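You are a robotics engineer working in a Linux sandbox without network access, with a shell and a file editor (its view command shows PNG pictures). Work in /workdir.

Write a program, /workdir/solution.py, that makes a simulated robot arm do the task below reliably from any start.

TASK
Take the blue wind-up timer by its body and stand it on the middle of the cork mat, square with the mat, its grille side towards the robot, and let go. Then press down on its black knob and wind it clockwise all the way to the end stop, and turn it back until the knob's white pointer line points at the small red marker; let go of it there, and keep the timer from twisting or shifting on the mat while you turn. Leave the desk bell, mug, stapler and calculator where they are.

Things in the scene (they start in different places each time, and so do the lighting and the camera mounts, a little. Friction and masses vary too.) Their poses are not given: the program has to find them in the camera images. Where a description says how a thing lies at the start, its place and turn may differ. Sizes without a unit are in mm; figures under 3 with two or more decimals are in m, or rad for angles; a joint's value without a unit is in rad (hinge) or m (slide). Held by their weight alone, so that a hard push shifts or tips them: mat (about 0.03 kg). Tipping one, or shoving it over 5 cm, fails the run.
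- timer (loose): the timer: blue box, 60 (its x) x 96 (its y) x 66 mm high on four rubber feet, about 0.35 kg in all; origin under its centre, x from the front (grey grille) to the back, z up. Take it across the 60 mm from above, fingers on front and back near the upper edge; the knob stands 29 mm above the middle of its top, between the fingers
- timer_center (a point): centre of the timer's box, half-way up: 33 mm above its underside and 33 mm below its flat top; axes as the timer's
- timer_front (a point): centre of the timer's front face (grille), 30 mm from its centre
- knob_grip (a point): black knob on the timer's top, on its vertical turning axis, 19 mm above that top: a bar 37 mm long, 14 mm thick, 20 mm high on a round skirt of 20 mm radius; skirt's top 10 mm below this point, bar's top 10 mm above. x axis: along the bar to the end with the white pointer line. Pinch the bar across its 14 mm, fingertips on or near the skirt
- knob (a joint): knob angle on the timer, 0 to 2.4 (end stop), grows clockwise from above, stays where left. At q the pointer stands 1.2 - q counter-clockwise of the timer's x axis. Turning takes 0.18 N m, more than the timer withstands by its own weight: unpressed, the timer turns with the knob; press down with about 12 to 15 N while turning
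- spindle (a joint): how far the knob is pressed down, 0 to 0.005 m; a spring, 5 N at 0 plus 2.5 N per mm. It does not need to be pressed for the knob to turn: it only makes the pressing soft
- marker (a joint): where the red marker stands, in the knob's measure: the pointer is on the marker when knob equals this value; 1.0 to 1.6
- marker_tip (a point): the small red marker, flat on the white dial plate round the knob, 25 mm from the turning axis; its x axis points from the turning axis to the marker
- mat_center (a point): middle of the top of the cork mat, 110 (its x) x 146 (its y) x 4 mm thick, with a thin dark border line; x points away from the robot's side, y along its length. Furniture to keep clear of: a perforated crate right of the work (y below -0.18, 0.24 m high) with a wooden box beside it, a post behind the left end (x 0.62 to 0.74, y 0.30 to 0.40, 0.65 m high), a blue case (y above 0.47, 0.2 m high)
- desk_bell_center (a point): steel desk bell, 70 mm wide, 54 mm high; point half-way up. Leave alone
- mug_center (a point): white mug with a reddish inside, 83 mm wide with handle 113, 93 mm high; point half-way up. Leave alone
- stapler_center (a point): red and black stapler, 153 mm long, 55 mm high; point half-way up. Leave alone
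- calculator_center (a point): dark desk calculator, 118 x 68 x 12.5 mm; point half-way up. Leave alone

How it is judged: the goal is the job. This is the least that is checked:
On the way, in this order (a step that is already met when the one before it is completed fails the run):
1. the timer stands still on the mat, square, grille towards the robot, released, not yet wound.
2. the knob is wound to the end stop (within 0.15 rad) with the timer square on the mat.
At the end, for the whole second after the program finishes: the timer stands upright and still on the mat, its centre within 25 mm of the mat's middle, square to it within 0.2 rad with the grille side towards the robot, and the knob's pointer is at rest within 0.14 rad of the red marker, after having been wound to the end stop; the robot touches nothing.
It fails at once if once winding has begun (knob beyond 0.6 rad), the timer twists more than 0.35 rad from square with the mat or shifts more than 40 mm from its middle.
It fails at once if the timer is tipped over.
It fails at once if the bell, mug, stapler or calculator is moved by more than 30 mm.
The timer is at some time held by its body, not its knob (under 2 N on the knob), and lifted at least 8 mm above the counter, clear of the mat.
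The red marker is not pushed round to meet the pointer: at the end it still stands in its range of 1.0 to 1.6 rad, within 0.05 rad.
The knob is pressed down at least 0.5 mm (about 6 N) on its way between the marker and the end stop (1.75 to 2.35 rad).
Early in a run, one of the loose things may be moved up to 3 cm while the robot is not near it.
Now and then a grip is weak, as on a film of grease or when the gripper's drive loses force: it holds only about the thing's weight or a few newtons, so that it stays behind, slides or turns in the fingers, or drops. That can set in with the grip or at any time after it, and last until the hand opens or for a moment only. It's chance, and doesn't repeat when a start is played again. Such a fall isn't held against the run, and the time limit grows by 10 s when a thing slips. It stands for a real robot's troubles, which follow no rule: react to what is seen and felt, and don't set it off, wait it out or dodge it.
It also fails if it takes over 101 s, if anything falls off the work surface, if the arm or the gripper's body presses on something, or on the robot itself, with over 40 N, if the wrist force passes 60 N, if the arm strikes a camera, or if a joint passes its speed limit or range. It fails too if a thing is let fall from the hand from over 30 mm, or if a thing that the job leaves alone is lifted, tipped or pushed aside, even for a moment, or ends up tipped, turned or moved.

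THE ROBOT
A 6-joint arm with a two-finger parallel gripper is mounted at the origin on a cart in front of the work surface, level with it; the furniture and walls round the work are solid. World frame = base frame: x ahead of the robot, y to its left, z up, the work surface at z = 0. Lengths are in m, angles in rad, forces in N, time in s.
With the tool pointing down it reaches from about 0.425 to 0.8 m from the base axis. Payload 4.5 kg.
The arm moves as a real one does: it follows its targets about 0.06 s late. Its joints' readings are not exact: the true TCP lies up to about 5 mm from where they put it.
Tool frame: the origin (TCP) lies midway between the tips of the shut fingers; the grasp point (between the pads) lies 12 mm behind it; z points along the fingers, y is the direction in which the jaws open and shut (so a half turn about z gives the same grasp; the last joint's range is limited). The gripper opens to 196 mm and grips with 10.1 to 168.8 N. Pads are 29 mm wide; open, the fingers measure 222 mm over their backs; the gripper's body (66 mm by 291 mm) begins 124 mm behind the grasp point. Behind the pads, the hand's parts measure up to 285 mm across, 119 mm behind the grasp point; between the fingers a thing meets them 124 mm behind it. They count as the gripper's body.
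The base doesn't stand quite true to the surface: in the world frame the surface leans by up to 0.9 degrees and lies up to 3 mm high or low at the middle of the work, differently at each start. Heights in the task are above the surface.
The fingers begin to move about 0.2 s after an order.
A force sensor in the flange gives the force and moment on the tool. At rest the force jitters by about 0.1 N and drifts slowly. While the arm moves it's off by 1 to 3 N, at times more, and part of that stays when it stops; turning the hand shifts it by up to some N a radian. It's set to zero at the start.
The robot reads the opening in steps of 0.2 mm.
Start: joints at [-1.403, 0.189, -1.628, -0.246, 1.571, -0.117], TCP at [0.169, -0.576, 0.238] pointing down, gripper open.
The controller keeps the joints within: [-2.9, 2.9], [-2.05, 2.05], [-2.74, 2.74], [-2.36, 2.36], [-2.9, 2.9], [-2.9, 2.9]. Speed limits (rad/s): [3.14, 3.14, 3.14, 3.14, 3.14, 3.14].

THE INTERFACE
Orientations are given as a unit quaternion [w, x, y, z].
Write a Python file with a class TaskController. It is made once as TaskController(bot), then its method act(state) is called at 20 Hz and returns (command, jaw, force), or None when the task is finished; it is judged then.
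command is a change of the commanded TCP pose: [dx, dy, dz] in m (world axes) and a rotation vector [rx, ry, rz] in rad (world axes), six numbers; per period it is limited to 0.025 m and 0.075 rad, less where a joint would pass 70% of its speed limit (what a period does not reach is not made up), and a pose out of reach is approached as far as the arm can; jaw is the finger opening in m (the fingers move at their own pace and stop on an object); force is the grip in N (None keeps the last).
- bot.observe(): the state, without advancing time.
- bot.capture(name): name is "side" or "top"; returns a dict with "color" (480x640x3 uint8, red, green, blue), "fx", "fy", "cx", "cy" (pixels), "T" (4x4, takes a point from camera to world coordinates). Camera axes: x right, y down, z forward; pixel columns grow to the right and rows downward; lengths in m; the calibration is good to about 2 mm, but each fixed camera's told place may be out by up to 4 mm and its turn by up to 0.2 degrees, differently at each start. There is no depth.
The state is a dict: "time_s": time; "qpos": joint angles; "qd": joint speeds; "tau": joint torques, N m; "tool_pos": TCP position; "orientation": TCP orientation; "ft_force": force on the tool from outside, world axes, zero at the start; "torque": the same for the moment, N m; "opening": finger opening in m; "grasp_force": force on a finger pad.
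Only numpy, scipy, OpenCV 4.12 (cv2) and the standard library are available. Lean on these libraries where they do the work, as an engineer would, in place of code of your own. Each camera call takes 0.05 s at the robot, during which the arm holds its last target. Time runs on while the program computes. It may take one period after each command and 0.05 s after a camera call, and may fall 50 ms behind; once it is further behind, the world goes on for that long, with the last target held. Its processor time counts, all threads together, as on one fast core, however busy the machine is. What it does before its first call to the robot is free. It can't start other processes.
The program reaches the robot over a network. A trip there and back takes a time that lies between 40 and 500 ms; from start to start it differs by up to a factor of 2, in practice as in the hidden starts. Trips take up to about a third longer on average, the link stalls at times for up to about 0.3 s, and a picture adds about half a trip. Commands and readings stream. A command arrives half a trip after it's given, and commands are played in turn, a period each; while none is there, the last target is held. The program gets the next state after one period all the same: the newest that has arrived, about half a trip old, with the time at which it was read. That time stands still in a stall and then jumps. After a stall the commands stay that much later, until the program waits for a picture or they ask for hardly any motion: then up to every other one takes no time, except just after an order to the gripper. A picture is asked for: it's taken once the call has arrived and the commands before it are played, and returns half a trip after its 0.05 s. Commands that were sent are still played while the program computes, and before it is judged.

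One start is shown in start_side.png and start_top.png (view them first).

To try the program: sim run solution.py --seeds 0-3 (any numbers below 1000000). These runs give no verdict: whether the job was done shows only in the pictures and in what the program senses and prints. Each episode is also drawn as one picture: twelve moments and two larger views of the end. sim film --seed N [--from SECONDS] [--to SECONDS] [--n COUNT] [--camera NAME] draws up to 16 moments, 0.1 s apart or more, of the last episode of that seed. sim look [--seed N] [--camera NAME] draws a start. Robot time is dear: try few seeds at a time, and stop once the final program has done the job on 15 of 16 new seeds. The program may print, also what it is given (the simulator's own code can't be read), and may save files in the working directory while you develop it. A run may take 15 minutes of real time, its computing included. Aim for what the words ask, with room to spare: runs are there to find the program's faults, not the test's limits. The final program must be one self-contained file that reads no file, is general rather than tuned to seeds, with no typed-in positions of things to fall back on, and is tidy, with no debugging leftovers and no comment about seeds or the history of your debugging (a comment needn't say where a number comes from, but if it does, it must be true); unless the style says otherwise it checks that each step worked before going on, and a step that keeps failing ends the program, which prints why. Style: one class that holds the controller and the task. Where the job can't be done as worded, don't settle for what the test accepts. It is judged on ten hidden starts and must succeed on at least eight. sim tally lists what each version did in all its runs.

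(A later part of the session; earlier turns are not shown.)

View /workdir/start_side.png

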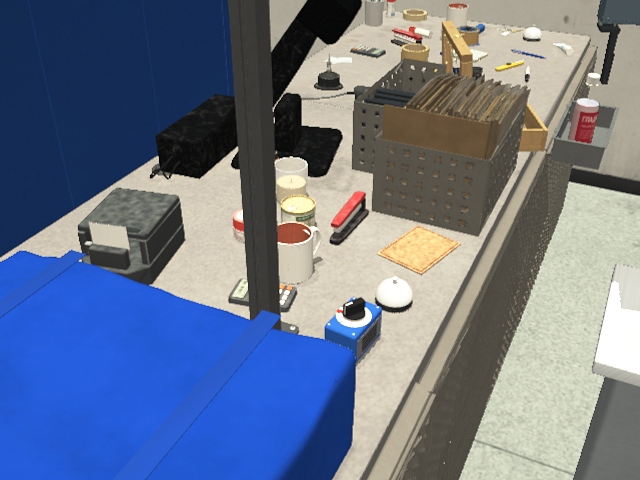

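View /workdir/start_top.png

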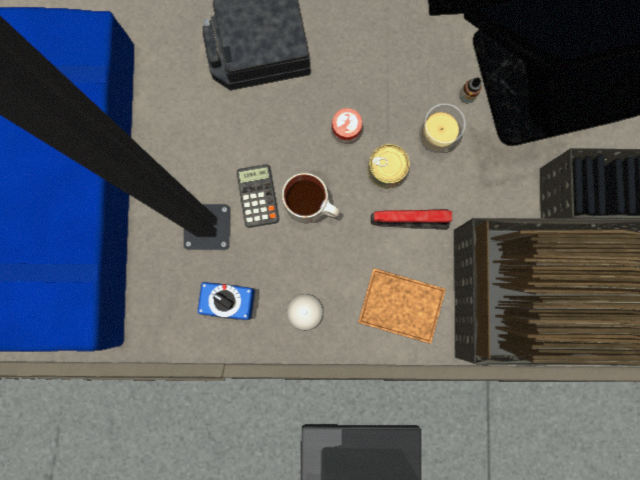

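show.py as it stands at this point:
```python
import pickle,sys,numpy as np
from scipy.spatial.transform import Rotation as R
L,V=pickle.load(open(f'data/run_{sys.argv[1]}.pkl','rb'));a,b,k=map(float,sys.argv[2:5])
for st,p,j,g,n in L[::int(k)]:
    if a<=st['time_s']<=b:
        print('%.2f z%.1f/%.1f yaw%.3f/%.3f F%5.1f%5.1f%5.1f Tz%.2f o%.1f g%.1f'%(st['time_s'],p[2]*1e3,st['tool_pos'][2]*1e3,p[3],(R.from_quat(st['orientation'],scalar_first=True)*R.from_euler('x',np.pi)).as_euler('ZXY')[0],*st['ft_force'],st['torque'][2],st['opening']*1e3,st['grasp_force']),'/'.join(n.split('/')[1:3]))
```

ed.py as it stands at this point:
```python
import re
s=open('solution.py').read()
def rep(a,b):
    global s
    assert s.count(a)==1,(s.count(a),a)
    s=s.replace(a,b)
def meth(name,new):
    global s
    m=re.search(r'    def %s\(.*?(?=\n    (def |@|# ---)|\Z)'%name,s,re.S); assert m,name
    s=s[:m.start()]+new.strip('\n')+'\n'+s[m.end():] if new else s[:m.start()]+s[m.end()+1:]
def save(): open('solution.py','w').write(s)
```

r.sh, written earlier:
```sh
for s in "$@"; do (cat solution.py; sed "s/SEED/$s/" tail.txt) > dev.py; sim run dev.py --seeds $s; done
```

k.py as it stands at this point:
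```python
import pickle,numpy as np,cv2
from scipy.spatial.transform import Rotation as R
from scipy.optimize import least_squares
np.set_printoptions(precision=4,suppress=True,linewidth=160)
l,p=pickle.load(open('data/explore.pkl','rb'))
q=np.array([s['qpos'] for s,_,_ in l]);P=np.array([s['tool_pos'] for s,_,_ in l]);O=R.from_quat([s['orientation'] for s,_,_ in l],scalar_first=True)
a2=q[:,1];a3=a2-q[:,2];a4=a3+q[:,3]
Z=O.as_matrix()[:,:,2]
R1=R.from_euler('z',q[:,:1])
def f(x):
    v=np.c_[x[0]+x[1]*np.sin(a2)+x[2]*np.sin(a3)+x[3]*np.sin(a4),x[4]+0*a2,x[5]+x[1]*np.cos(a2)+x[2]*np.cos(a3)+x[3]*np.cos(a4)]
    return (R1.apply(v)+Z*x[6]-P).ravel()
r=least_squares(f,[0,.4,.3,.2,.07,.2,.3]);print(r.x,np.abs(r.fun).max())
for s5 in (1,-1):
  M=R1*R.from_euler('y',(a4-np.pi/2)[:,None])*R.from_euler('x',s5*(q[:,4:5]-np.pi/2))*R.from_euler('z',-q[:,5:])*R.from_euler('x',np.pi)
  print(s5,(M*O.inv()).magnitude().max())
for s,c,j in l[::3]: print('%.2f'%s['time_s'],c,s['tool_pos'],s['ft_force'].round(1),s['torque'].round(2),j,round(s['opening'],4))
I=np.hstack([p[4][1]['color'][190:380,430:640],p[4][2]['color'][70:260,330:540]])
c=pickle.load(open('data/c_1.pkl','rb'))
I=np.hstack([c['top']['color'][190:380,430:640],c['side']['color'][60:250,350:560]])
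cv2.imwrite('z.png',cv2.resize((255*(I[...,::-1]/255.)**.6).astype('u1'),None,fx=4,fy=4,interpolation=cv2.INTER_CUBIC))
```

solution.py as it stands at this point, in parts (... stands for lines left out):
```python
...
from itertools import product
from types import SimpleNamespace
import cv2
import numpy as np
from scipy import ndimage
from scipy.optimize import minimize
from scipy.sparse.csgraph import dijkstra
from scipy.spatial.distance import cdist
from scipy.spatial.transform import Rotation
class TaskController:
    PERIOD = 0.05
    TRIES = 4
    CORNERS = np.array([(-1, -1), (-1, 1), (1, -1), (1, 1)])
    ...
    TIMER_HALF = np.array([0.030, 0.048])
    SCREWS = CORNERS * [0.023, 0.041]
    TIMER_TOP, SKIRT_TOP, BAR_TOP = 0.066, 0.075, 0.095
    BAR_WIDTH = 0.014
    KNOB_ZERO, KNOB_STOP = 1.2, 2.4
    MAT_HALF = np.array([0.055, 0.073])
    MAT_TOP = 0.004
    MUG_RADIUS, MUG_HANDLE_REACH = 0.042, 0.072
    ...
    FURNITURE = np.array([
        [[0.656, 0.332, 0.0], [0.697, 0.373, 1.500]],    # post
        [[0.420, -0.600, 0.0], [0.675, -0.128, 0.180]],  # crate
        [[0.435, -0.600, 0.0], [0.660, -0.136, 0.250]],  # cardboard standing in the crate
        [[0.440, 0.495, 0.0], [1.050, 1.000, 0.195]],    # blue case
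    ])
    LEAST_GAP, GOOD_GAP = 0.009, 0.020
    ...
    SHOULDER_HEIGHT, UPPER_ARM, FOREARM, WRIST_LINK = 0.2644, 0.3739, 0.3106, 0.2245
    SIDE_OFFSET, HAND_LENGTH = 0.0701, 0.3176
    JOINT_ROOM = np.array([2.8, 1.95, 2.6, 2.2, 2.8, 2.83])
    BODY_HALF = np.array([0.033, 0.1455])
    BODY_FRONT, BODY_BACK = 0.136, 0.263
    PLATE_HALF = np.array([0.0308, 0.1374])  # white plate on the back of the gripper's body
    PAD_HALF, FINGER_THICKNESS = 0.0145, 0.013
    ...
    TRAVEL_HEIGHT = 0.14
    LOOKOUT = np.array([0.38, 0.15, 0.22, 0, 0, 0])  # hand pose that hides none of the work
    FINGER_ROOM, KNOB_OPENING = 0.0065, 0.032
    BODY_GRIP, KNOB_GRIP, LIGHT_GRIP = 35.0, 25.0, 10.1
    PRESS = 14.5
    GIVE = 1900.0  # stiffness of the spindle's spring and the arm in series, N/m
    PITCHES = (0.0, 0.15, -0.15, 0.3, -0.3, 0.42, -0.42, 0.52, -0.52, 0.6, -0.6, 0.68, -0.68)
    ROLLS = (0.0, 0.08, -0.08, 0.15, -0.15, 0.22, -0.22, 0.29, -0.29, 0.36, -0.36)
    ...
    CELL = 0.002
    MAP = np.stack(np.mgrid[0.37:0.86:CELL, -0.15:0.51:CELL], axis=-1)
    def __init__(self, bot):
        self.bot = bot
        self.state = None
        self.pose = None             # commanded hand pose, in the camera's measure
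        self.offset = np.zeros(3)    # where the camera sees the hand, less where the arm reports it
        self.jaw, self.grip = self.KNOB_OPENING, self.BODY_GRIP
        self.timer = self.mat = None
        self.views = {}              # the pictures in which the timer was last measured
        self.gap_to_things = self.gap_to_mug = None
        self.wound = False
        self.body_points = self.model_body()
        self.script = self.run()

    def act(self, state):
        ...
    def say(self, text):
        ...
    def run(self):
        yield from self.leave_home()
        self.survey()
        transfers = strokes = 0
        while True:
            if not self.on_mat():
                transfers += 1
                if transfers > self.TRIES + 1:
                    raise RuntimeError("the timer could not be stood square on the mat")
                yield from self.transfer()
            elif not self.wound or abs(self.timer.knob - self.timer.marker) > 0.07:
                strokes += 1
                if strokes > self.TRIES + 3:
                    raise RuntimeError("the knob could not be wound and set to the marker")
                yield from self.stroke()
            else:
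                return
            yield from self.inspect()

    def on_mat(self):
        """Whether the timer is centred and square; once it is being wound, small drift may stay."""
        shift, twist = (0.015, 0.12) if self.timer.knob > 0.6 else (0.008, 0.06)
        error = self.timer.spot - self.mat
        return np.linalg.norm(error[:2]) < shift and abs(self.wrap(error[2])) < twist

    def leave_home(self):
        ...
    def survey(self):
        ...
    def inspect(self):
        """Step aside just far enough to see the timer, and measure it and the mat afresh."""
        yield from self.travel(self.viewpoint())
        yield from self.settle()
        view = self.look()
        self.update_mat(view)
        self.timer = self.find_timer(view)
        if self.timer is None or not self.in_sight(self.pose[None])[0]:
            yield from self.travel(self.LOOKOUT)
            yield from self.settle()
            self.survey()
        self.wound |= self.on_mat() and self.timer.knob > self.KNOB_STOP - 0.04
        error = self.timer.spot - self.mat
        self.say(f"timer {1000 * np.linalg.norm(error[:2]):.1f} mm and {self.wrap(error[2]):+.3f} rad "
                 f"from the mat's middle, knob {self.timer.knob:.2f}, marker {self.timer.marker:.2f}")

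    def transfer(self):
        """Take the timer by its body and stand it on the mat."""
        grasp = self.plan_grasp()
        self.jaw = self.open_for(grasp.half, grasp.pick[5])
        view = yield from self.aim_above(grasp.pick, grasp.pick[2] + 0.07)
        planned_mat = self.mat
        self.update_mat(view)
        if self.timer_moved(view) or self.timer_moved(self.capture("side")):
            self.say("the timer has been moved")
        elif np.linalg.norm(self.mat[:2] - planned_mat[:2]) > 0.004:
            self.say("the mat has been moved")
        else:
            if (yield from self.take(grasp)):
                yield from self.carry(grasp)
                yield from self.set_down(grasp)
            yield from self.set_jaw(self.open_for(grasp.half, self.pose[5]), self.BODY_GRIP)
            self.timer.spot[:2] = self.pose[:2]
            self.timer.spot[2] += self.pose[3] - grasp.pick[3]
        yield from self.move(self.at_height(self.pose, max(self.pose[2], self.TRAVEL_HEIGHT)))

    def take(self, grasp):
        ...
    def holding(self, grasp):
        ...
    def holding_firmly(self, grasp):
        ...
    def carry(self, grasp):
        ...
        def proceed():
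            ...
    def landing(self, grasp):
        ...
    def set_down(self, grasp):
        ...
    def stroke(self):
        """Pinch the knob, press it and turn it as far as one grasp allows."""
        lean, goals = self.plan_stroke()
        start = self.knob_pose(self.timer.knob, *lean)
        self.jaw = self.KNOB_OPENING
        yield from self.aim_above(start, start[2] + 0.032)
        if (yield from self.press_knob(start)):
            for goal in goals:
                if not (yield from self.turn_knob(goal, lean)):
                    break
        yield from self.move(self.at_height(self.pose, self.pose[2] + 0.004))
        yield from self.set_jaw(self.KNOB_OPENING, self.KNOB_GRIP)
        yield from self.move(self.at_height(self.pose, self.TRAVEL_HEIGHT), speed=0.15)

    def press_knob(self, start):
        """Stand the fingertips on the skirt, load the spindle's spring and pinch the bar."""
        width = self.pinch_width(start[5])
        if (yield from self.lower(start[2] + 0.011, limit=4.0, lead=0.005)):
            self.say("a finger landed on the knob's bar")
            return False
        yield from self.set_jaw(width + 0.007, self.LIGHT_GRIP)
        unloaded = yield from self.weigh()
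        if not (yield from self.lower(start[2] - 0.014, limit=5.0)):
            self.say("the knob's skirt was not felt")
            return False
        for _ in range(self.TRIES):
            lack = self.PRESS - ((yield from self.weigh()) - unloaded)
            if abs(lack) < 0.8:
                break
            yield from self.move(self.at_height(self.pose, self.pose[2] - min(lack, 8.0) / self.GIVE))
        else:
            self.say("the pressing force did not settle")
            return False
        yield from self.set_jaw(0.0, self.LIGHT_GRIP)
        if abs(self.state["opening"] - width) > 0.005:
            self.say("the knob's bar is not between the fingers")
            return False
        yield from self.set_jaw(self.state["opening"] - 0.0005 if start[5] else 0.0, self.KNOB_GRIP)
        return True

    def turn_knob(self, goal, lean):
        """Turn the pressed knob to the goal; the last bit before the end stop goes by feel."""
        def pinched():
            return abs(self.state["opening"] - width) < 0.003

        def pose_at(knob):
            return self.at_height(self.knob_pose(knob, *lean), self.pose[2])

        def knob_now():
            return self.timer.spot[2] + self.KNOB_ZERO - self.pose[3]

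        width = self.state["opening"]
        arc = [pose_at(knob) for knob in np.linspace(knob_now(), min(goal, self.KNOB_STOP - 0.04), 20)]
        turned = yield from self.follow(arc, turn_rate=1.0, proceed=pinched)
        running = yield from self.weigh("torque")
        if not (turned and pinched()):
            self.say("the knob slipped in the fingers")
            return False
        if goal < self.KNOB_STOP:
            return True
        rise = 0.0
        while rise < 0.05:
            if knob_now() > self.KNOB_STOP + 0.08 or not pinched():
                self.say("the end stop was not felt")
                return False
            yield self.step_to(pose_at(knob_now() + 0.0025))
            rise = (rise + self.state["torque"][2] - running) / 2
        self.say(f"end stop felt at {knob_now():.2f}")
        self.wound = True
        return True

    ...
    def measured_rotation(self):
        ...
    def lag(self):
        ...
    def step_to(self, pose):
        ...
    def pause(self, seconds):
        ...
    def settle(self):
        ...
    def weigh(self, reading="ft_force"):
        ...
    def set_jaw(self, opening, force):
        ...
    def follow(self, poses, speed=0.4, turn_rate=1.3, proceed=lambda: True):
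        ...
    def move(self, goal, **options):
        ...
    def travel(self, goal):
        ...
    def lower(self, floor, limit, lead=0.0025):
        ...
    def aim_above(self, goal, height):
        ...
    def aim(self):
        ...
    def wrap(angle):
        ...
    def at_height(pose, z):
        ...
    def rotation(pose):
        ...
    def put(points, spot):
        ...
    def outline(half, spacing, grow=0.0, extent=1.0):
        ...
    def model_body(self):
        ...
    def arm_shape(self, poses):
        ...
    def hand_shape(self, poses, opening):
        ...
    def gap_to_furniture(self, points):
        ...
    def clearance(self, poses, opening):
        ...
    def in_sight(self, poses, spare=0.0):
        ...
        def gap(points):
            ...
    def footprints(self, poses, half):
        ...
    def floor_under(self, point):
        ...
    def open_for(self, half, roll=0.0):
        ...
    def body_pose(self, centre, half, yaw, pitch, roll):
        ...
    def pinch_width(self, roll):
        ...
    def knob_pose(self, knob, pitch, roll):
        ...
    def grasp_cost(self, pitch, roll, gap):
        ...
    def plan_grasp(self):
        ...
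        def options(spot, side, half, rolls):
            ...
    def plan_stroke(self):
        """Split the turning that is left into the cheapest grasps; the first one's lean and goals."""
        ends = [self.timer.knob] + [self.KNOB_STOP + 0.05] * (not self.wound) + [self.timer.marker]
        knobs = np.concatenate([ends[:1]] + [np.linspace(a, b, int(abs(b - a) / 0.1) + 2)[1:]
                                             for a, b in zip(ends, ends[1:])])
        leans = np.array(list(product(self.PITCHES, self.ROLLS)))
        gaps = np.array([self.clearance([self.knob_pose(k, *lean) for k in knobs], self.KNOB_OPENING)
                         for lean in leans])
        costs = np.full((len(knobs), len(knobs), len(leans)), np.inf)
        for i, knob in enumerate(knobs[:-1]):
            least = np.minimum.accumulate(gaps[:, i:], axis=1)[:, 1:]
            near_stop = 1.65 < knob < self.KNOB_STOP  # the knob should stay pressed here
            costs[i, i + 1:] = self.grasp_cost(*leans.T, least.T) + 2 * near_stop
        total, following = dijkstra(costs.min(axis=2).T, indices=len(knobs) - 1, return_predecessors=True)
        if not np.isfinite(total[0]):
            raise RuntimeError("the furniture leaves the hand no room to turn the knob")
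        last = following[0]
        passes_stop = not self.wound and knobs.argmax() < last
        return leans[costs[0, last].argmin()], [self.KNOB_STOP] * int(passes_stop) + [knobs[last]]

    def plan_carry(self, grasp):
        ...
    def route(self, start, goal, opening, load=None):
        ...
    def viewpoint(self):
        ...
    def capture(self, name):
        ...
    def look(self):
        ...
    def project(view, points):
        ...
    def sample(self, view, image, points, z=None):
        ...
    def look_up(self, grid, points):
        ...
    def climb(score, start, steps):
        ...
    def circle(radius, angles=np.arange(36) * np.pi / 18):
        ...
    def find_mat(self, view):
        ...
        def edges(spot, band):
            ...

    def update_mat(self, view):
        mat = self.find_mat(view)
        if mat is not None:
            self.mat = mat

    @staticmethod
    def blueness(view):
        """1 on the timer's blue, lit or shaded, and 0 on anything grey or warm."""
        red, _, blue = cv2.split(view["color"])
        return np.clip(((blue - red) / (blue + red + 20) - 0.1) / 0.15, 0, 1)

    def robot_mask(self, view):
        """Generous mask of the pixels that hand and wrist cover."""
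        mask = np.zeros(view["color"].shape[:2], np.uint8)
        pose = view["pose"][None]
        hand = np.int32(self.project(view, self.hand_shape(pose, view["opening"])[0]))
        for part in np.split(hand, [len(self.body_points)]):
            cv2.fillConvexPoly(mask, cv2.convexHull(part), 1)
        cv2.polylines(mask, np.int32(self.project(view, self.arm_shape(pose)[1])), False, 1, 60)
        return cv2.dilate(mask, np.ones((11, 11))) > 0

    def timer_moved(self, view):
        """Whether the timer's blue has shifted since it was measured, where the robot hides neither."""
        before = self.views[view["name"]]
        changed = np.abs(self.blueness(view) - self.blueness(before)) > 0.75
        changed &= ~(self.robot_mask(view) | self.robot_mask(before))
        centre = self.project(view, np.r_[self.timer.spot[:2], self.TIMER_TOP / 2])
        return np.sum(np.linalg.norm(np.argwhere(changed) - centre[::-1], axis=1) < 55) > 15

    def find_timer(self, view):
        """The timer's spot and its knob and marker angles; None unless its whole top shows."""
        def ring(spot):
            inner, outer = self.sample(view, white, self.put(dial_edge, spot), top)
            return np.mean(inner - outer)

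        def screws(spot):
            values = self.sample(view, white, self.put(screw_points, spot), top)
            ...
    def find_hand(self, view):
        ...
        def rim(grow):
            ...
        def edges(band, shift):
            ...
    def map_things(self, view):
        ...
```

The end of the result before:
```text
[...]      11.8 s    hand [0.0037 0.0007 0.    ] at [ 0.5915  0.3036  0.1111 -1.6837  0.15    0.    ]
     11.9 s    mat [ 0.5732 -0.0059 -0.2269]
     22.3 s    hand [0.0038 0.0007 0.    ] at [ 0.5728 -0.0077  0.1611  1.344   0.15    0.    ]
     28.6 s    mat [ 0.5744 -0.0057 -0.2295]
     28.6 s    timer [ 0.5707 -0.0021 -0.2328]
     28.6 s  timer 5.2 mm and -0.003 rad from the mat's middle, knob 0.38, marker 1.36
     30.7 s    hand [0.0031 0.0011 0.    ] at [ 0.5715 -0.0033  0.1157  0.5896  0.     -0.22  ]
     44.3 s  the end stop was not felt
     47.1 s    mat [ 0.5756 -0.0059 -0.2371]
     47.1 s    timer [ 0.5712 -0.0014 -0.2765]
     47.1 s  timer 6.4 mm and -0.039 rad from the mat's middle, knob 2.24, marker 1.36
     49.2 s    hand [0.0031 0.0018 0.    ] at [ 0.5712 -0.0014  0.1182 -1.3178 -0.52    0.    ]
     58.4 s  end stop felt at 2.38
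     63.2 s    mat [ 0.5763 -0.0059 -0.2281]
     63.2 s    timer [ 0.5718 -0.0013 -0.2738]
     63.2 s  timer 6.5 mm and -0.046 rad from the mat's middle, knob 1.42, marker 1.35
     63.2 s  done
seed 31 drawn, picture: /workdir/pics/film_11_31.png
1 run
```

```bash
cd /workdir; sed -i "s/        if n=='side': return v/        if n=='side': s.S.append(dict(v,color=v['color'].astype('u1'))); return v/; s/s.V=\[\]/s.V=[]; s.S=[]/; s/open('data\/run_SEED.pkl','wb'))/open('data\/run_SEED.pkl','wb')); pickle.dump(s.S,open('data\/side_SEED.pkl','wb'))/" tail.txt
cat > mv.py <<'E'
import pickle,sys,cv2,numpy as np
from solution import TaskController as C
L,V=pickle.load(open(f'data/run_1.pkl','rb'));c=C(None);out=[]
for i in (0,2):
    a,b=[dict(v,color=v['color'].astype('f4')) for _,v in V[i:i+2]]
    ch=np.abs(c.blueness(a)-c.blueness(b))>.75;m=c.robot_mask(a)|c.robot_mask(b)
    D=np.dstack([m*120,(ch&~m)*255,c.blueness(b)*150])
    print((ch&~m)[230:350,110:230].sum())
    out.append(np.hstack([cv2.resize(I.astype('u1')[200:400,80:280],None,fx=2.5,fy=2.5,interpolation=0) for I in (a['color'][...,::-1],b['color'][...,::-1],D)]))
cv2.imwrite('z.png',np.vstack(out))
E
python3 mv.py; python3 show.py 31 33 60 5; sim film --seed 31 --from 34 --to 45 --n 12 --camera side;  sim film --seed 1 --from 9 --to 12.3 --n 2 --camera side
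```

View /workdir/z.png

```text
0
0
33.23 z94.7/95.3 yaw0.590/0.590 F -5.4 -1.4 -0.4 Tz-0.00 o24.5 g0.0 press_knob/weigh
33.46 z94.7/95.3 yaw0.590/0.590 F -5.5 -1.4 -0.9 Tz-0.00 o24.3 g0.0 press_knob/weigh
33.73 z94.7/95.3 yaw0.590/0.590 F -5.7 -1.4  0.1 Tz-0.01 o24.3 g0.0 press_knob/lower
33.98 z94.7/95.3 yaw0.590/0.590 F -5.5 -1.2 -0.5 Tz-0.02 o24.3 g0.0 press_knob/lower
34.22 z92.2/95.4 yaw0.590/0.590 F -5.4 -1.0 -0.6 Tz-0.02 o24.3 g0.0 press_knob/lower
34.47 z90.4/93.5 yaw0.590/0.590 F -5.3 -0.6 -0.3 Tz-0.02 o24.3 g0.0 press_knob/lower
34.73 z88.1/91.2 yaw0.590/0.590 F -5.2 -0.8 -0.2 Tz-0.02 o24.3 g0.0 press_knob/lower
34.97 z85.8/88.7 yaw0.590/0.590 F -5.6 -0.4 -0.6 Tz-0.01 o24.3 g0.0 press_knob/lower
35.22 z83.3/86.3 yaw0.590/0.590 F -4.9 -0.4 -1.2 Tz-0.02 o24.3 g0.0 press_knob/lower
35.48 z83.5/84.3 yaw0.590/0.590 F -8.3 -0.1  5.7 Tz-0.12 o24.5 g3.3 press_knob/weigh
35.73 z83.5/84.0 yaw0.590/0.590 F -6.5 -0.3  6.3 Tz-0.05 o24.3 g3.4 press_knob/weigh
35.98 z80.5/84.0 yaw0.590/0.590 F -6.6 -0.6  6.4 Tz-0.05 o24.3 g3.4 press_knob/move
36.22 z79.5/82.2 yaw0.590/0.589 F-10.3  1.0  9.3 Tz-0.18 o24.5 g5.8 press_knob/weigh
36.48 z79.5/81.4 yaw0.590/0.589 F-10.9  0.9 11.8 Tz-0.22 o24.5 g6.6 press_knob/weigh
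36.73 z78.6/81.4 yaw0.590/0.589 F-10.2  0.3 12.6 Tz-0.20 o24.5 g6.7 press_knob/weigh
36.98 z78.6/80.9 yaw0.590/0.589 F-10.6  0.5 13.1 Tz-0.21 o24.5 g7.2 press_knob/weigh
37.23 z78.6/80.9 yaw0.590/0.589 F-10.3  1.0 12.8 Tz-0.21 o24.5 g7.2 press_knob/set_jaw
37.47 z78.6/81.0 yaw0.590/0.589 F -8.7  0.9 12.7 Tz-0.13 o22.3 g10.3 press_knob/set_jaw
37.73 z78.6/81.0 yaw0.590/0.589 F -9.0  1.3 12.4 Tz-0.11 o22.3 g10.2 press_knob/set_jaw
37.98 z78.6/81.6 yaw0.590/0.589 F -3.9 -6.4 13.2 Tz-0.12 o18.8 g6.9 press_knob/set_jaw
38.22 z78.6/82.0 yaw0.588/0.589 F -3.6 -6.0 13.3 Tz-0.12 o21.7 g6.7 turn_knob/follow
38.47 z78.6/82.2 yaw0.546/0.586 F -4.4 -5.8 13.0 Tz-0.12 o21.7 g6.8 turn_knob/follow
38.73 z78.6/81.7 yaw0.444/0.535 F -5.7 -5.8 13.5 Tz-0.05 o21.7 g9.7 turn_knob/follow
38.98 z78.6/81.1 yaw0.291/0.426 F -6.4 -5.7 15.7 Tz-0.02 o21.7 g9.6 turn_knob/follow
39.20 z78.6/81.1 yaw0.094/0.285 F -7.3 -3.8 14.3 Tz-0.03 o21.7 g9.9 turn_knob/follow
39.44 z78.6/81.7 yaw-0.133/0.094 F -7.1 -3.7 15.1 Tz-0.00 o21.7 g9.8 turn_knob/follow
39.72 z78.6/81.7 yaw-0.377/-0.155 F -8.0 -2.4 14.7 Tz0.01 o21.7 g9.9 turn_knob/follow
39.98 z78.6/81.4 yaw-0.622/-0.408 F -7.5 -1.8 14.0 Tz-0.08 o21.7 g6.9 turn_knob/follow
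40.23 z78.6/81.0 yaw-0.854/-0.651 F -6.9 -1.1 14.5 Tz0.05 o21.9 g8.3 turn_knob/follow
40.47 z78.6/81.0 yaw-1.057/-0.872 F -4.9 -1.5 14.7 Tz0.13 o21.9 g8.4 turn_knob/follow
40.70 z78.6/81.0 yaw-1.221/-1.060 F -4.3 -1.1 14.0 Tz0.19 o21.9 g8.5 turn_knob/follow
40.98 z78.6/81.0 yaw-1.333/-1.235 F -2.5 -1.9 13.9 Tz0.22 o21.9 g8.6 turn_knob/follow
41.22 z78.6/81.0 yaw-1.388/-1.338 F -2.3 -2.2 13.3 Tz0.25 o21.9 g8.9 turn_knob/follow
41.34 z78.6/81.0 yaw-1.393/-1.370 F -2.2 -2.1 13.3 Tz0.26 o21.9 g8.9 turn_knob/weigh
41.72 z78.6/81.0 yaw-1.393/-1.390 F -2.3 -2.1 13.9 Tz0.28 o21.9 g8.9 turn_knob/weigh
41.98 z78.6/81.0 yaw-1.403/-1.390 F -1.9 -2.2 13.9 Tz0.29 o21.9 g8.9 turn_knob
42.22 z78.6/81.0 yaw-1.415/-1.401 F -2.2 -2.5 14.1 Tz0.29 o21.9 g8.9 turn_knob
42.48 z78.6/81.0 yaw-1.428/-1.414 F -2.7 -2.2 14.2 Tz0.29 o21.9 g8.9 turn_knob
42.72 z78.6/81.0 yaw-1.440/-1.426 F -2.3 -2.6 14.4 Tz0.28 o21.9 g8.9 turn_knob
42.98 z78.6/81.0 yaw-1.453/-1.439 F -1.3 -2.8 14.3 Tz0.30 o21.9 g8.9 turn_knob
43.22 z78.6/81.0 yaw-1.465/-1.451 F -1.7 -2.7 14.0 Tz0.30 o21.9 g8.9 turn_knob
43.41 z78.6/81.0 yaw-1.478/-1.461 F -1.7 -2.5 13.8 Tz0.29 o21.9 g8.9 turn_knob
43.72 z78.6/81.0 yaw-1.490/-1.471 F -1.5 -2.9 13.5 Tz0.29 o21.9 g8.9 turn_knob
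43.98 z78.6/81.0 yaw-1.503/-1.483 F -1.9 -2.9 13.3 Tz0.30 o21.9 g8.8 turn_knob
44.23 z78.6/81.0 yaw-1.515/-1.496 F -1.6 -2.9 13.9 Tz0.31 o21.9 g8.9 turn_knob
44.47 z82.6/81.0 yaw-1.515/-1.508 F -1.9 -3.0 14.2 Tz0.31 o21.9 g8.9 set_jaw/pause
44.72 z82.6/83.4 yaw-1.515/-1.513 F -0.4 -3.0  8.8 Tz0.22 o21.9 g7.3 set_jaw/pause
44.96 z82.6/83.4 yaw-1.515/-1.514 F -2.3 -5.3 11.5 Tz0.21 o30.0 g5.7 set_jaw/pause
45.23 z85.9/83.4 yaw-1.515/-1.514 F -2.1 -5.4 12.9 Tz0.21 o32.0 g5.9 move/follow
45.47 z114.8/86.5 yaw-1.515/-1.514 F -0.8 -3.2  3.3 Tz0.08 o32.0 g2.6 move/follow
45.73 z139.2/115.8 yaw-1.515/-1.514 F  0.3 -0.7 -1.7 Tz-0.01 o32.0 g0.0 move/follow
45.97 z140.0/139.1 yaw-1.515/-1.514 F  1.1  0.2  0.4 Tz-0.02 o32.0 g0.0 travel/move
46.22 z140.0/140.9 yaw-1.515/-1.516 F  0.8 -3.3 -0.3 Tz0.03 o32.0 g0.0 travel/move
46.47 z140.0/141.4 yaw-1.515/-1.515 F  1.8  0.6  0.2 Tz-0.05 o32.0 g0.0 travel/move
46.73 z140.0/141.1 yaw-1.515/-1.514 F  0.5  0.2 -0.4 Tz-0.05 o32.0 g0.0 settle
47.58 z140.0/140.7 yaw-1.491/-1.515 F  0.7 -1.4 -0.5 Tz-0.01 o32.0 g0.0 aim_above/travel
47.84 z140.0/140.1 yaw-1.431/-1.488 F  0.4  0.7 -0.6 Tz-0.01 o32.0 g0.0 aim_above/travel
48.07 z140.0/140.2 yaw-1.363/-1.432 F -0.0 -0.1 -1.0 Tz0.01 o32.0 g0.0 aim_above/travel
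48.34 z140.0/140.2 yaw-1.322/-1.359 F -2.7 -0.1 -0.2 Tz0.00 o32.0 g0.0 aim_above/travel
48.60 z129.1/141.2 yaw-1.318/-1.321 F -1.0 -0.8 -1.4 Tz-0.03 o32.0 g0.0 aim_above/move
48.82 z118.2/131.1 yaw-1.318/-1.318 F -0.7  1.2 -0.2 Tz0.04 o32.0 g0.0 aim_above/aim
49.32 z118.2/118.8 yaw-1.318/-1.318 F -0.9  0.8 -1.0 Tz0.02 o32.0 g0.0 aim_above/aim
49.56 z118.2/119.1 yaw-1.318/-1.318 F -0.8  1.6 -1.0 Tz0.03 o32.0 g0.0 press_knob/lower
49.81 z117.0/118.9 yaw-1.318/-1.318 F -0.8  1.2 -0.9 Tz0.04 o32.0 g0.0 press_knob/lower
50.06 z112.3/118.0 yaw-1.318/-1.318 F -0.7  0.5 -0.5 Tz0.04 o32.0 g0.0 press_knob/lower
50.32 z106.9/112.5 yaw-1.318/-1.318 F -0.5  0.6 -1.1 Tz0.03 o32.0 g0.0 press_knob/lower
50.54 z101.8/107.4 yaw-1.318/-1.318 F  0.7  1.8 -1.3 Tz0.02 o32.0 g0.0 press_knob/lower
50.82 z97.2/101.5 yaw-1.318/-1.318 F -0.6  0.6 -1.5 Tz0.04 o32.0 g0.0 press_knob/lower
51.07 z97.2/97.7 yaw-1.318/-1.318 F -1.1  0.0 -1.6 Tz0.04 o32.0 g0.0 press_knob/lower
51.30 z97.2/97.7 yaw-1.318/-1.318 F -1.4  0.7 -1.3 Tz0.05 o32.0 g0.0 press_knob/set_jaw
51.56 z97.2/97.8 yaw-1.318/-1.318 F -0.8  0.5 -1.5 Tz0.02 o29.6 g0.0 press_knob/set_jaw
51.80 z97.2/97.7 yaw-1.318/-1.318 F -1.3  0.5 -1.5 Tz0.03 o21.0 g0.0 press_knob/set_jaw
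52.04 z97.2/97.7 yaw-1.318/-1.318 F -0.9  0.5 -1.5 Tz0.04 o21.0 g0.0 press_knob/weigh
52.32 z97.2/97.7 yaw-1.318/-1.318 F -0.9  0.4 -1.6 Tz0.04 o21.0 g0.0 press_knob/lower
52.54 z97.2/97.7 yaw-1.318/-1.318 F -1.2  0.3 -1.6 Tz0.03 o21.0 g0.0 press_knob/lower
52.79 z95.3/97.8 yaw-1.318/-1.318 F -1.0  0.4 -1.3 Tz0.03 o21.0 g0.0 press_knob/lower
53.06 z93.7/96.8 yaw-1.318/-1.318 F -0.6  0.7 -1.6 Tz0.04 o21.0 g0.0 press_knob/lower
53.27 z92.5/95.5 yaw-1.318/-1.318 F -0.6  0.6 -1.4 Tz0.03 o21.0 g0.0 press_knob/lower
53.57 z90.5/93.6 yaw-1.318/-1.318 F -0.7  0.9 -1.0 Tz0.04 o21.0 g0.0 press_knob/lower
53.81 z88.5/91.5 yaw-1.318/-1.318 F -1.0  0.6 -1.1 Tz0.06 o21.0 g0.0 press_knob/lower
54.06 z86.5/89.5 yaw-1.318/-1.318 F -0.6  1.0 -1.1 Tz0.03 o21.0 g0.0 press_knob/lower
54.30 z86.9/88.1 yaw-1.318/-1.318 F -2.4  1.5  3.5 Tz-0.12 o21.0 g2.3 press_knob/lower
54.56 z86.9/87.0 yaw-1.318/-1.318 F -2.4  2.8  5.2 Tz-0.07 o21.0 g3.2 press_knob/weigh
54.80 z85.8/87.3 yaw-1.318/-1.318 F -1.3  1.9  5.1 Tz0.04 o21.0 g3.0 press_knob/move
55.07 z82.7/86.2 yaw-1.318/-1.318 F -3.6  2.6  7.4 Tz-0.27 o21.0 g4.3 press_knob/weigh
55.31 z82.7/84.8 yaw-1.318/-1.318 F -4.3  3.5 10.2 Tz-0.36 o21.0 g5.6 press_knob/weigh
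55.57 z81.3/84.8 yaw-1.318/-1.318 F -4.9  3.7 10.0 Tz-0.42 o21.0 g5.6 press_knob/weigh
55.81 z81.3/83.9 yaw-1.318/-1.318 F -5.5  3.8 12.3 Tz-0.49 o21.0 g6.8 press_knob/weigh
56.07 z81.3/83.9 yaw-1.318/-1.318 F -5.4  3.5 12.3 Tz-0.47 o21.0 g6.8 press_knob/set_jaw
56.31 z81.3/83.9 yaw-1.318/-1.318 F -4.3  5.7 12.0 Tz-0.23 o19.5 g6.6 press_knob/set_jaw
56.57 z81.3/84.2 yaw-1.318/-1.318 F -4.4  2.6 12.4 Tz-0.33 o14.0 g22.7 press_knob/set_jaw
56.78 z81.3/84.2 yaw-1.318/-1.318 F -3.8  3.9 12.2 Tz-0.22 o13.8 g39.8 press_knob/set_jaw
57.07 z81.3/84.2 yaw-1.318/-1.318 F -3.3  3.7 12.3 Tz-0.22 o13.8 g39.8 press_knob/set_jaw
57.32 z81.3/84.2 yaw-1.377/-1.318 F -3.7  3.8 12.5 Tz-0.21 o13.8 g39.8 turn_knob/follow
57.55 z81.3/83.4 yaw-1.436/-1.384 F -3.0  5.4 13.6 Tz-0.00 o13.8 g38.8 turn_knob/weigh
57.82 z81.3/83.4 yaw-1.436/-1.435 F -2.8  4.0 14.6 Tz-0.07 o13.8 g38.9 turn_knob/weigh
58.06 z81.3/83.4 yaw-1.444/-1.435 F -2.8  3.9 14.3 Tz-0.08 o13.8 g38.9 turn_knob
58.32 z81.3/83.4 yaw-1.456/-1.445 F -2.0  4.0 14.3 Tz-0.03 o13.8 g38.9 turn_knob
58.55 z81.3/83.4 yaw-1.422/-1.456 F -1.8  3.7 14.0 Tz-0.01 o13.8 g38.9 turn_knob/follow
58.81 z81.3/83.9 yaw-1.282/-1.413 F -3.8  2.7 12.8 Tz-0.58 o13.8 g38.9 turn_knob/follow
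59.06 z81.3/84.6 yaw-1.068/-1.264 F -2.2  2.3 10.9 Tz-0.48 o13.8 g38.7 turn_knob/follow
59.31 z81.3/84.6 yaw-0.827/-1.046 F -5.3  2.2 11.4 Tz-0.50 o13.8 g38.6 turn_knob/follow
59.56 z81.3/84.5 yaw-0.612/-0.806 F -5.3  0.9 10.7 Tz-0.52 o13.8 g38.5 turn_knob/follow
59.81 z81.3/84.3 yaw-0.473/-0.598 F -6.4  0.1 10.2 Tz-0.56 o13.8 g38.4 turn_knob/follow
picture: /workdir/pics/part_2_31.png
picture: /workdir/pics/part_3_1.png
```

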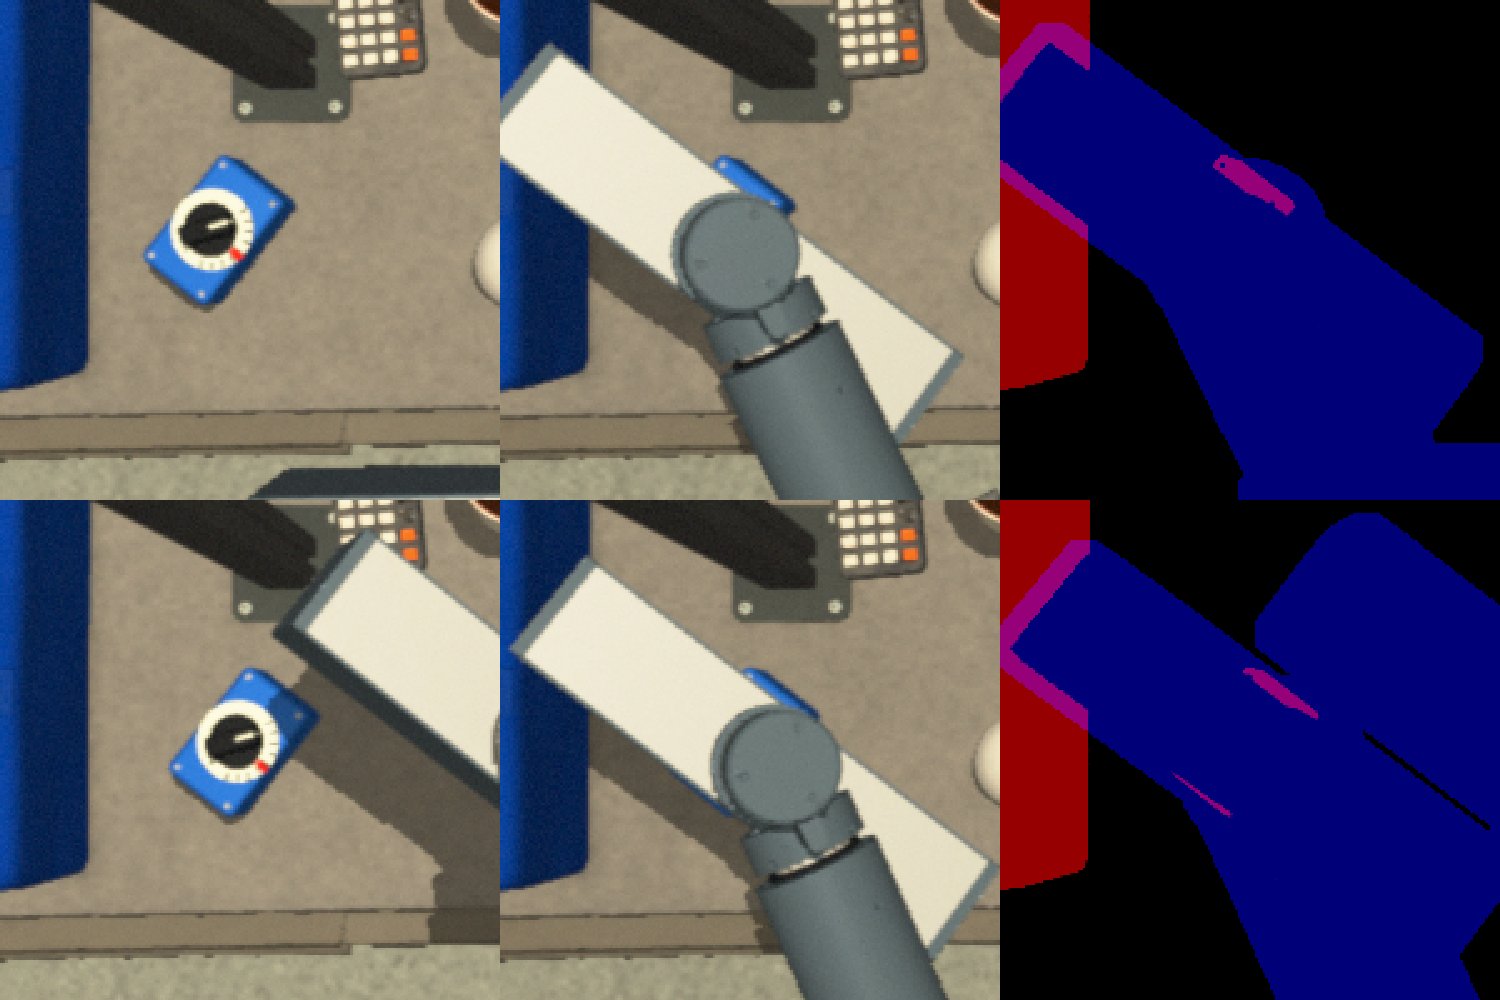

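```bash
cd /workdir; cat > e3.py <<'E'
from ed import *
meth('blueness','''
    def blueness(view):
        """1 on the timer's blue, lit or shaded, and 0 on anything grey, black or warm."""
        red, _, blue = cv2.split(cv2.blur(view["color"], (3, 3)))
        return np.clip(((blue - red) / (blue + red + 60) - 0.12) / 0.18, 0, 1)
''')
meth('timer_moved','''
    def timer_moved(self, view):
        """Whether blue has come or gone round the timer since it was measured, the robot apart."""
        before = self.views[view["name"]]
        change = self.blueness(view) - self.blueness(before)
        changed = (change > 0.8) & ~self.robot_mask(before) | (change < -0.8) & ~self.robot_mask(view)
        pixels = np.argwhere(ndimage.binary_opening(changed, np.ones((2, 2))))[:, ::-1]
        centre = self.project(view, np.r_[self.timer.spot[:2], self.TIMER_TOP / 2])
        self.moved = np.sum(np.linalg.norm(pixels - centre, axis=1) < 55)
        return np.sum(np.linalg.norm(pixels - centre, axis=1) < 55) > 12
''')
rep("self.set_jaw(width + 0.007, self.LIGHT_GRIP)","self.set_jaw(width + 0.003, self.KNOB_GRIP)")
rep('''        yield from self.set_jaw(0.0, self.LIGHT_GRIP)
        if abs(self.state["opening"] - width) > 0.005:''','''        # A rolled hand closes no further than the slanted bar, or it would rock the timer.
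        yield from self.set_jaw(width - 0.001 if start[5] else 0.0, self.KNOB_GRIP)
        if abs(self.state["opening"] - width) > 0.004:''')
rep('''        yield from self.set_jaw(self.state["opening"] - 0.0005 if start[5] else 0.0, self.KNOB_GRIP)
''','')
rep("knob_now() > self.KNOB_STOP + 0.08","knob_now() > self.KNOB_STOP + 0.12")
rep("[self.KNOB_STOP + 0.05] * (not","[self.KNOB_STOP + 0.07] * (not")
rep('''                    break
        yield from self.move(self.at_height(self.pose, self.pose[2] + 0.004))''','''                    break
            else:
                self.bar_heading = self.pose[3]
        yield from self.move(self.at_height(self.pose, self.pose[2] + 0.005))''')
rep('''        self.jaw = self.KNOB_OPENING
''','''        self.jaw, self.bar_heading = self.KNOB_OPENING, None
''')
rep('''        self.wound = False
''','''        self.wound = False
        self.bar_heading = None      # the direction in which a sound pinch left the knob's bar
''')
rep('''        self.wound |= self.on_mat()''','''        if self.bar_heading is not None:
            # The hand knows the bar's angle better than the camera, as long as the camera agrees.
            knob = self.timer.spot[2] + self.KNOB_ZERO - self.bar_heading
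            if abs(knob - self.timer.knob) < 0.1:
                self.timer.knob = 0.75 * knob + 0.25 * self.timer.knob
        self.wound |= self.on_mat()''')
rep("self.timer.marker) > 0.07","self.timer.marker) > 0.06")
rep("(0.008, 0.06)","(0.010, 0.06)")
save()
E
python3 e3.py
sed -i "s/timer {r and r.spot}/timer {r and r.spot} {r and round(r.knob,3)}/" tail.txt
cat >> tail.txt <<'E'
    def timer_moved(s,v):
        r=super().timer_moved(v); s.say(f'  moved {v["name"]} {getattr(s,"moved",r)}'); return r
E
cat > mv.py <<'E'
import pickle,numpy as np
from solution import TaskController as C
from types import SimpleNamespace as N
l,p=pickle.load(open('data/explore.pkl','rb'));c=C(None);c.timer=N(spot=np.array([.535,.383,0]))
P=[(.52,.12,.13,-1.57,0,0),(.52,.12,.13,0,0,0),(.56,.12,.13,0,-.45,0),(.56,.2,.13,1.3,-.5,0),(.45,.25,.13,.3,0,0)]
for k,n in((1,'top'),(2,'side')):
    V=[dict(x[k],color=x[k]['color'].astype('f4'),name=n,pose=np.array(q,float),opening=x[0]['opening']) for x,q in zip(p,P)]
    for a,b in zip(V,V[1:]): c.views={n:a};print(n,c.timer_moved(b),c.moved)
E
python3 mv.py; bash r.sh 1 72
```

```text
top True 923
top False 0
top False 0
top False 0
side True 241
side False 0
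side False 0
side False 0
seed 1: ran (72.0 s, 1.12 s of it while the program computed)
  peaks (forces smoothed over 0.04 s; joint_speed as a share of its limit): {'wrist_N': 18.58, 'joint_speed': 0.42}
  printed:
      4.0 s    mat [ 0.5403  0.0317 -0.0645]
      4.0 s    timer [ 0.5443  0.4018 -2.2468] 0.204
      6.6 s    hand [-0.0023  0.0027  0.    ] at [ 0.5388  0.3978  0.1144 -0.676   0.15    0.22  ]
      6.7 s    mat [ 0.5403  0.0317 -0.0645]
      6.7 s    moved top 0
      7.0 s    moved side 0
     16.1 s    hand [-0.0029  0.0038  0.    ] at [0.5401 0.0299 0.1644 1.5063 0.15   0.    ]
     21.9 s    mat [ 0.5446  0.0314 -0.069 ]
     21.9 s    timer [ 0.5556  0.0367 -0.0681] 0.306
     21.9 s  timer 12.2 mm and +0.001 rad from the mat's middle, knob 0.31, marker 1.34
     23.4 s    hand [-0.0032  0.0037  0.    ] at [0.5556 0.0367 0.115  1.5027 0.     0.    ]
     23.5 s    mat None
     23.5 s    moved top 0
     23.8 s    moved side 0
     29.5 s    hand [-0.0033  0.0039  0.    ] at [0.5446 0.0314 0.125  1.5018 0.     0.    ]
     35.8 s    mat [ 0.5448  0.0315 -0.0707]
     35.8 s    timer [ 0.5455  0.031  -0.0683] 0.301
     35.8 s  timer 0.9 mm and +0.002 rad from the mat's middle, knob 0.30, marker 1.33
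     37.7 s    hand [-0.003   0.0042  0.    ] at [0.5455 0.031  0.111  0.8304 0.     0.    ]
     52.1 s  end stop felt at 2.52
     57.6 s    mat [ 0.5417  0.026  -0.1456]
     57.6 s    timer [ 0.542   0.0258 -0.1369] 1.294
     57.6 s  timer 0.4 mm and +0.009 rad from the mat's middle, knob 1.27, marker 1.34
     59.6 s    hand [-0.0034  0.0045  0.    ] at [ 0.542   0.0258  0.1153 -0.209  -0.3     0.    ]
     70.5 s    mat [ 0.5427  0.0272 -0.1468]
     70.5 s    timer [ 0.5433  0.0268 -0.1495] 1.334
     70.5 s  timer 0.7 mm and -0.003 rad from the mat's middle, knob 1.33, marker 1.33
     70.5 s  done
seed 1 drawn, picture: /workdir/pics/film_12_1.png
1 run
seed 72: ran (55.58 s, 0.85 s of it while the program computed)
  peaks (forces smoothed over 0.04 s; joint_speed as a share of its limit): {'wrist_N': 15.26, 'joint_speed': 0.5}
  printed:
      4.0 s    mat [ 0.5627 -0.0298 -0.3137]
      4.0 s    timer [ 0.547   0.2926 -0.4657] 0.15
      6.4 s    hand [ 0.002  -0.0004  0.    ] at [0.547  0.2926 0.111  1.1051 0.     0.    ]
      6.5 s    mat [ 0.5627 -0.0298 -0.314 ]
      6.5 s    moved top 0
      6.7 s    moved side 0
     13.9 s    hand [ 0.0022 -0.0007  0.    ] at [ 0.5627 -0.0298  0.121   1.2571  0.      0.    ]
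     20.8 s    mat [ 0.5636 -0.0302 -0.3129]
     20.8 s    timer [ 0.5633 -0.0279 -0.3131] 0.167
     20.8 s  timer 2.4 mm and -0.000 rad from the mat's middle, knob 0.17, marker 1.30
     22.7 s    hand [0.0014 0.0003 0.    ] at [ 0.5644 -0.0292  0.1188  0.72    0.     -0.36  ]
     36.9 s  the end stop was not felt
     39.8 s    mat [ 0.5649 -0.0281 -0.4096]
     39.8 s    timer [ 0.5648 -0.0258 -0.4101] 2.419
     39.8 s  timer 2.3 mm and -0.000 rad from the mat's middle, knob 2.42, marker 1.30
     41.6 s    hand [0.0026 0.0002 0.    ] at [ 0.5641 -0.0257  0.1208 -1.6292 -0.6    -0.08  ]
     54.1 s    mat [ 0.5647 -0.0283 -0.4058]
     54.1 s    timer [ 0.5648 -0.0259 -0.4013] 1.307
     54.1 s  timer 2.4 mm and +0.004 rad from the mat's middle, knob 1.31, marker 1.30
     54.1 s  done
seed 72 drawn, picture: /workdir/pics/film_13_72.png
1 run
```

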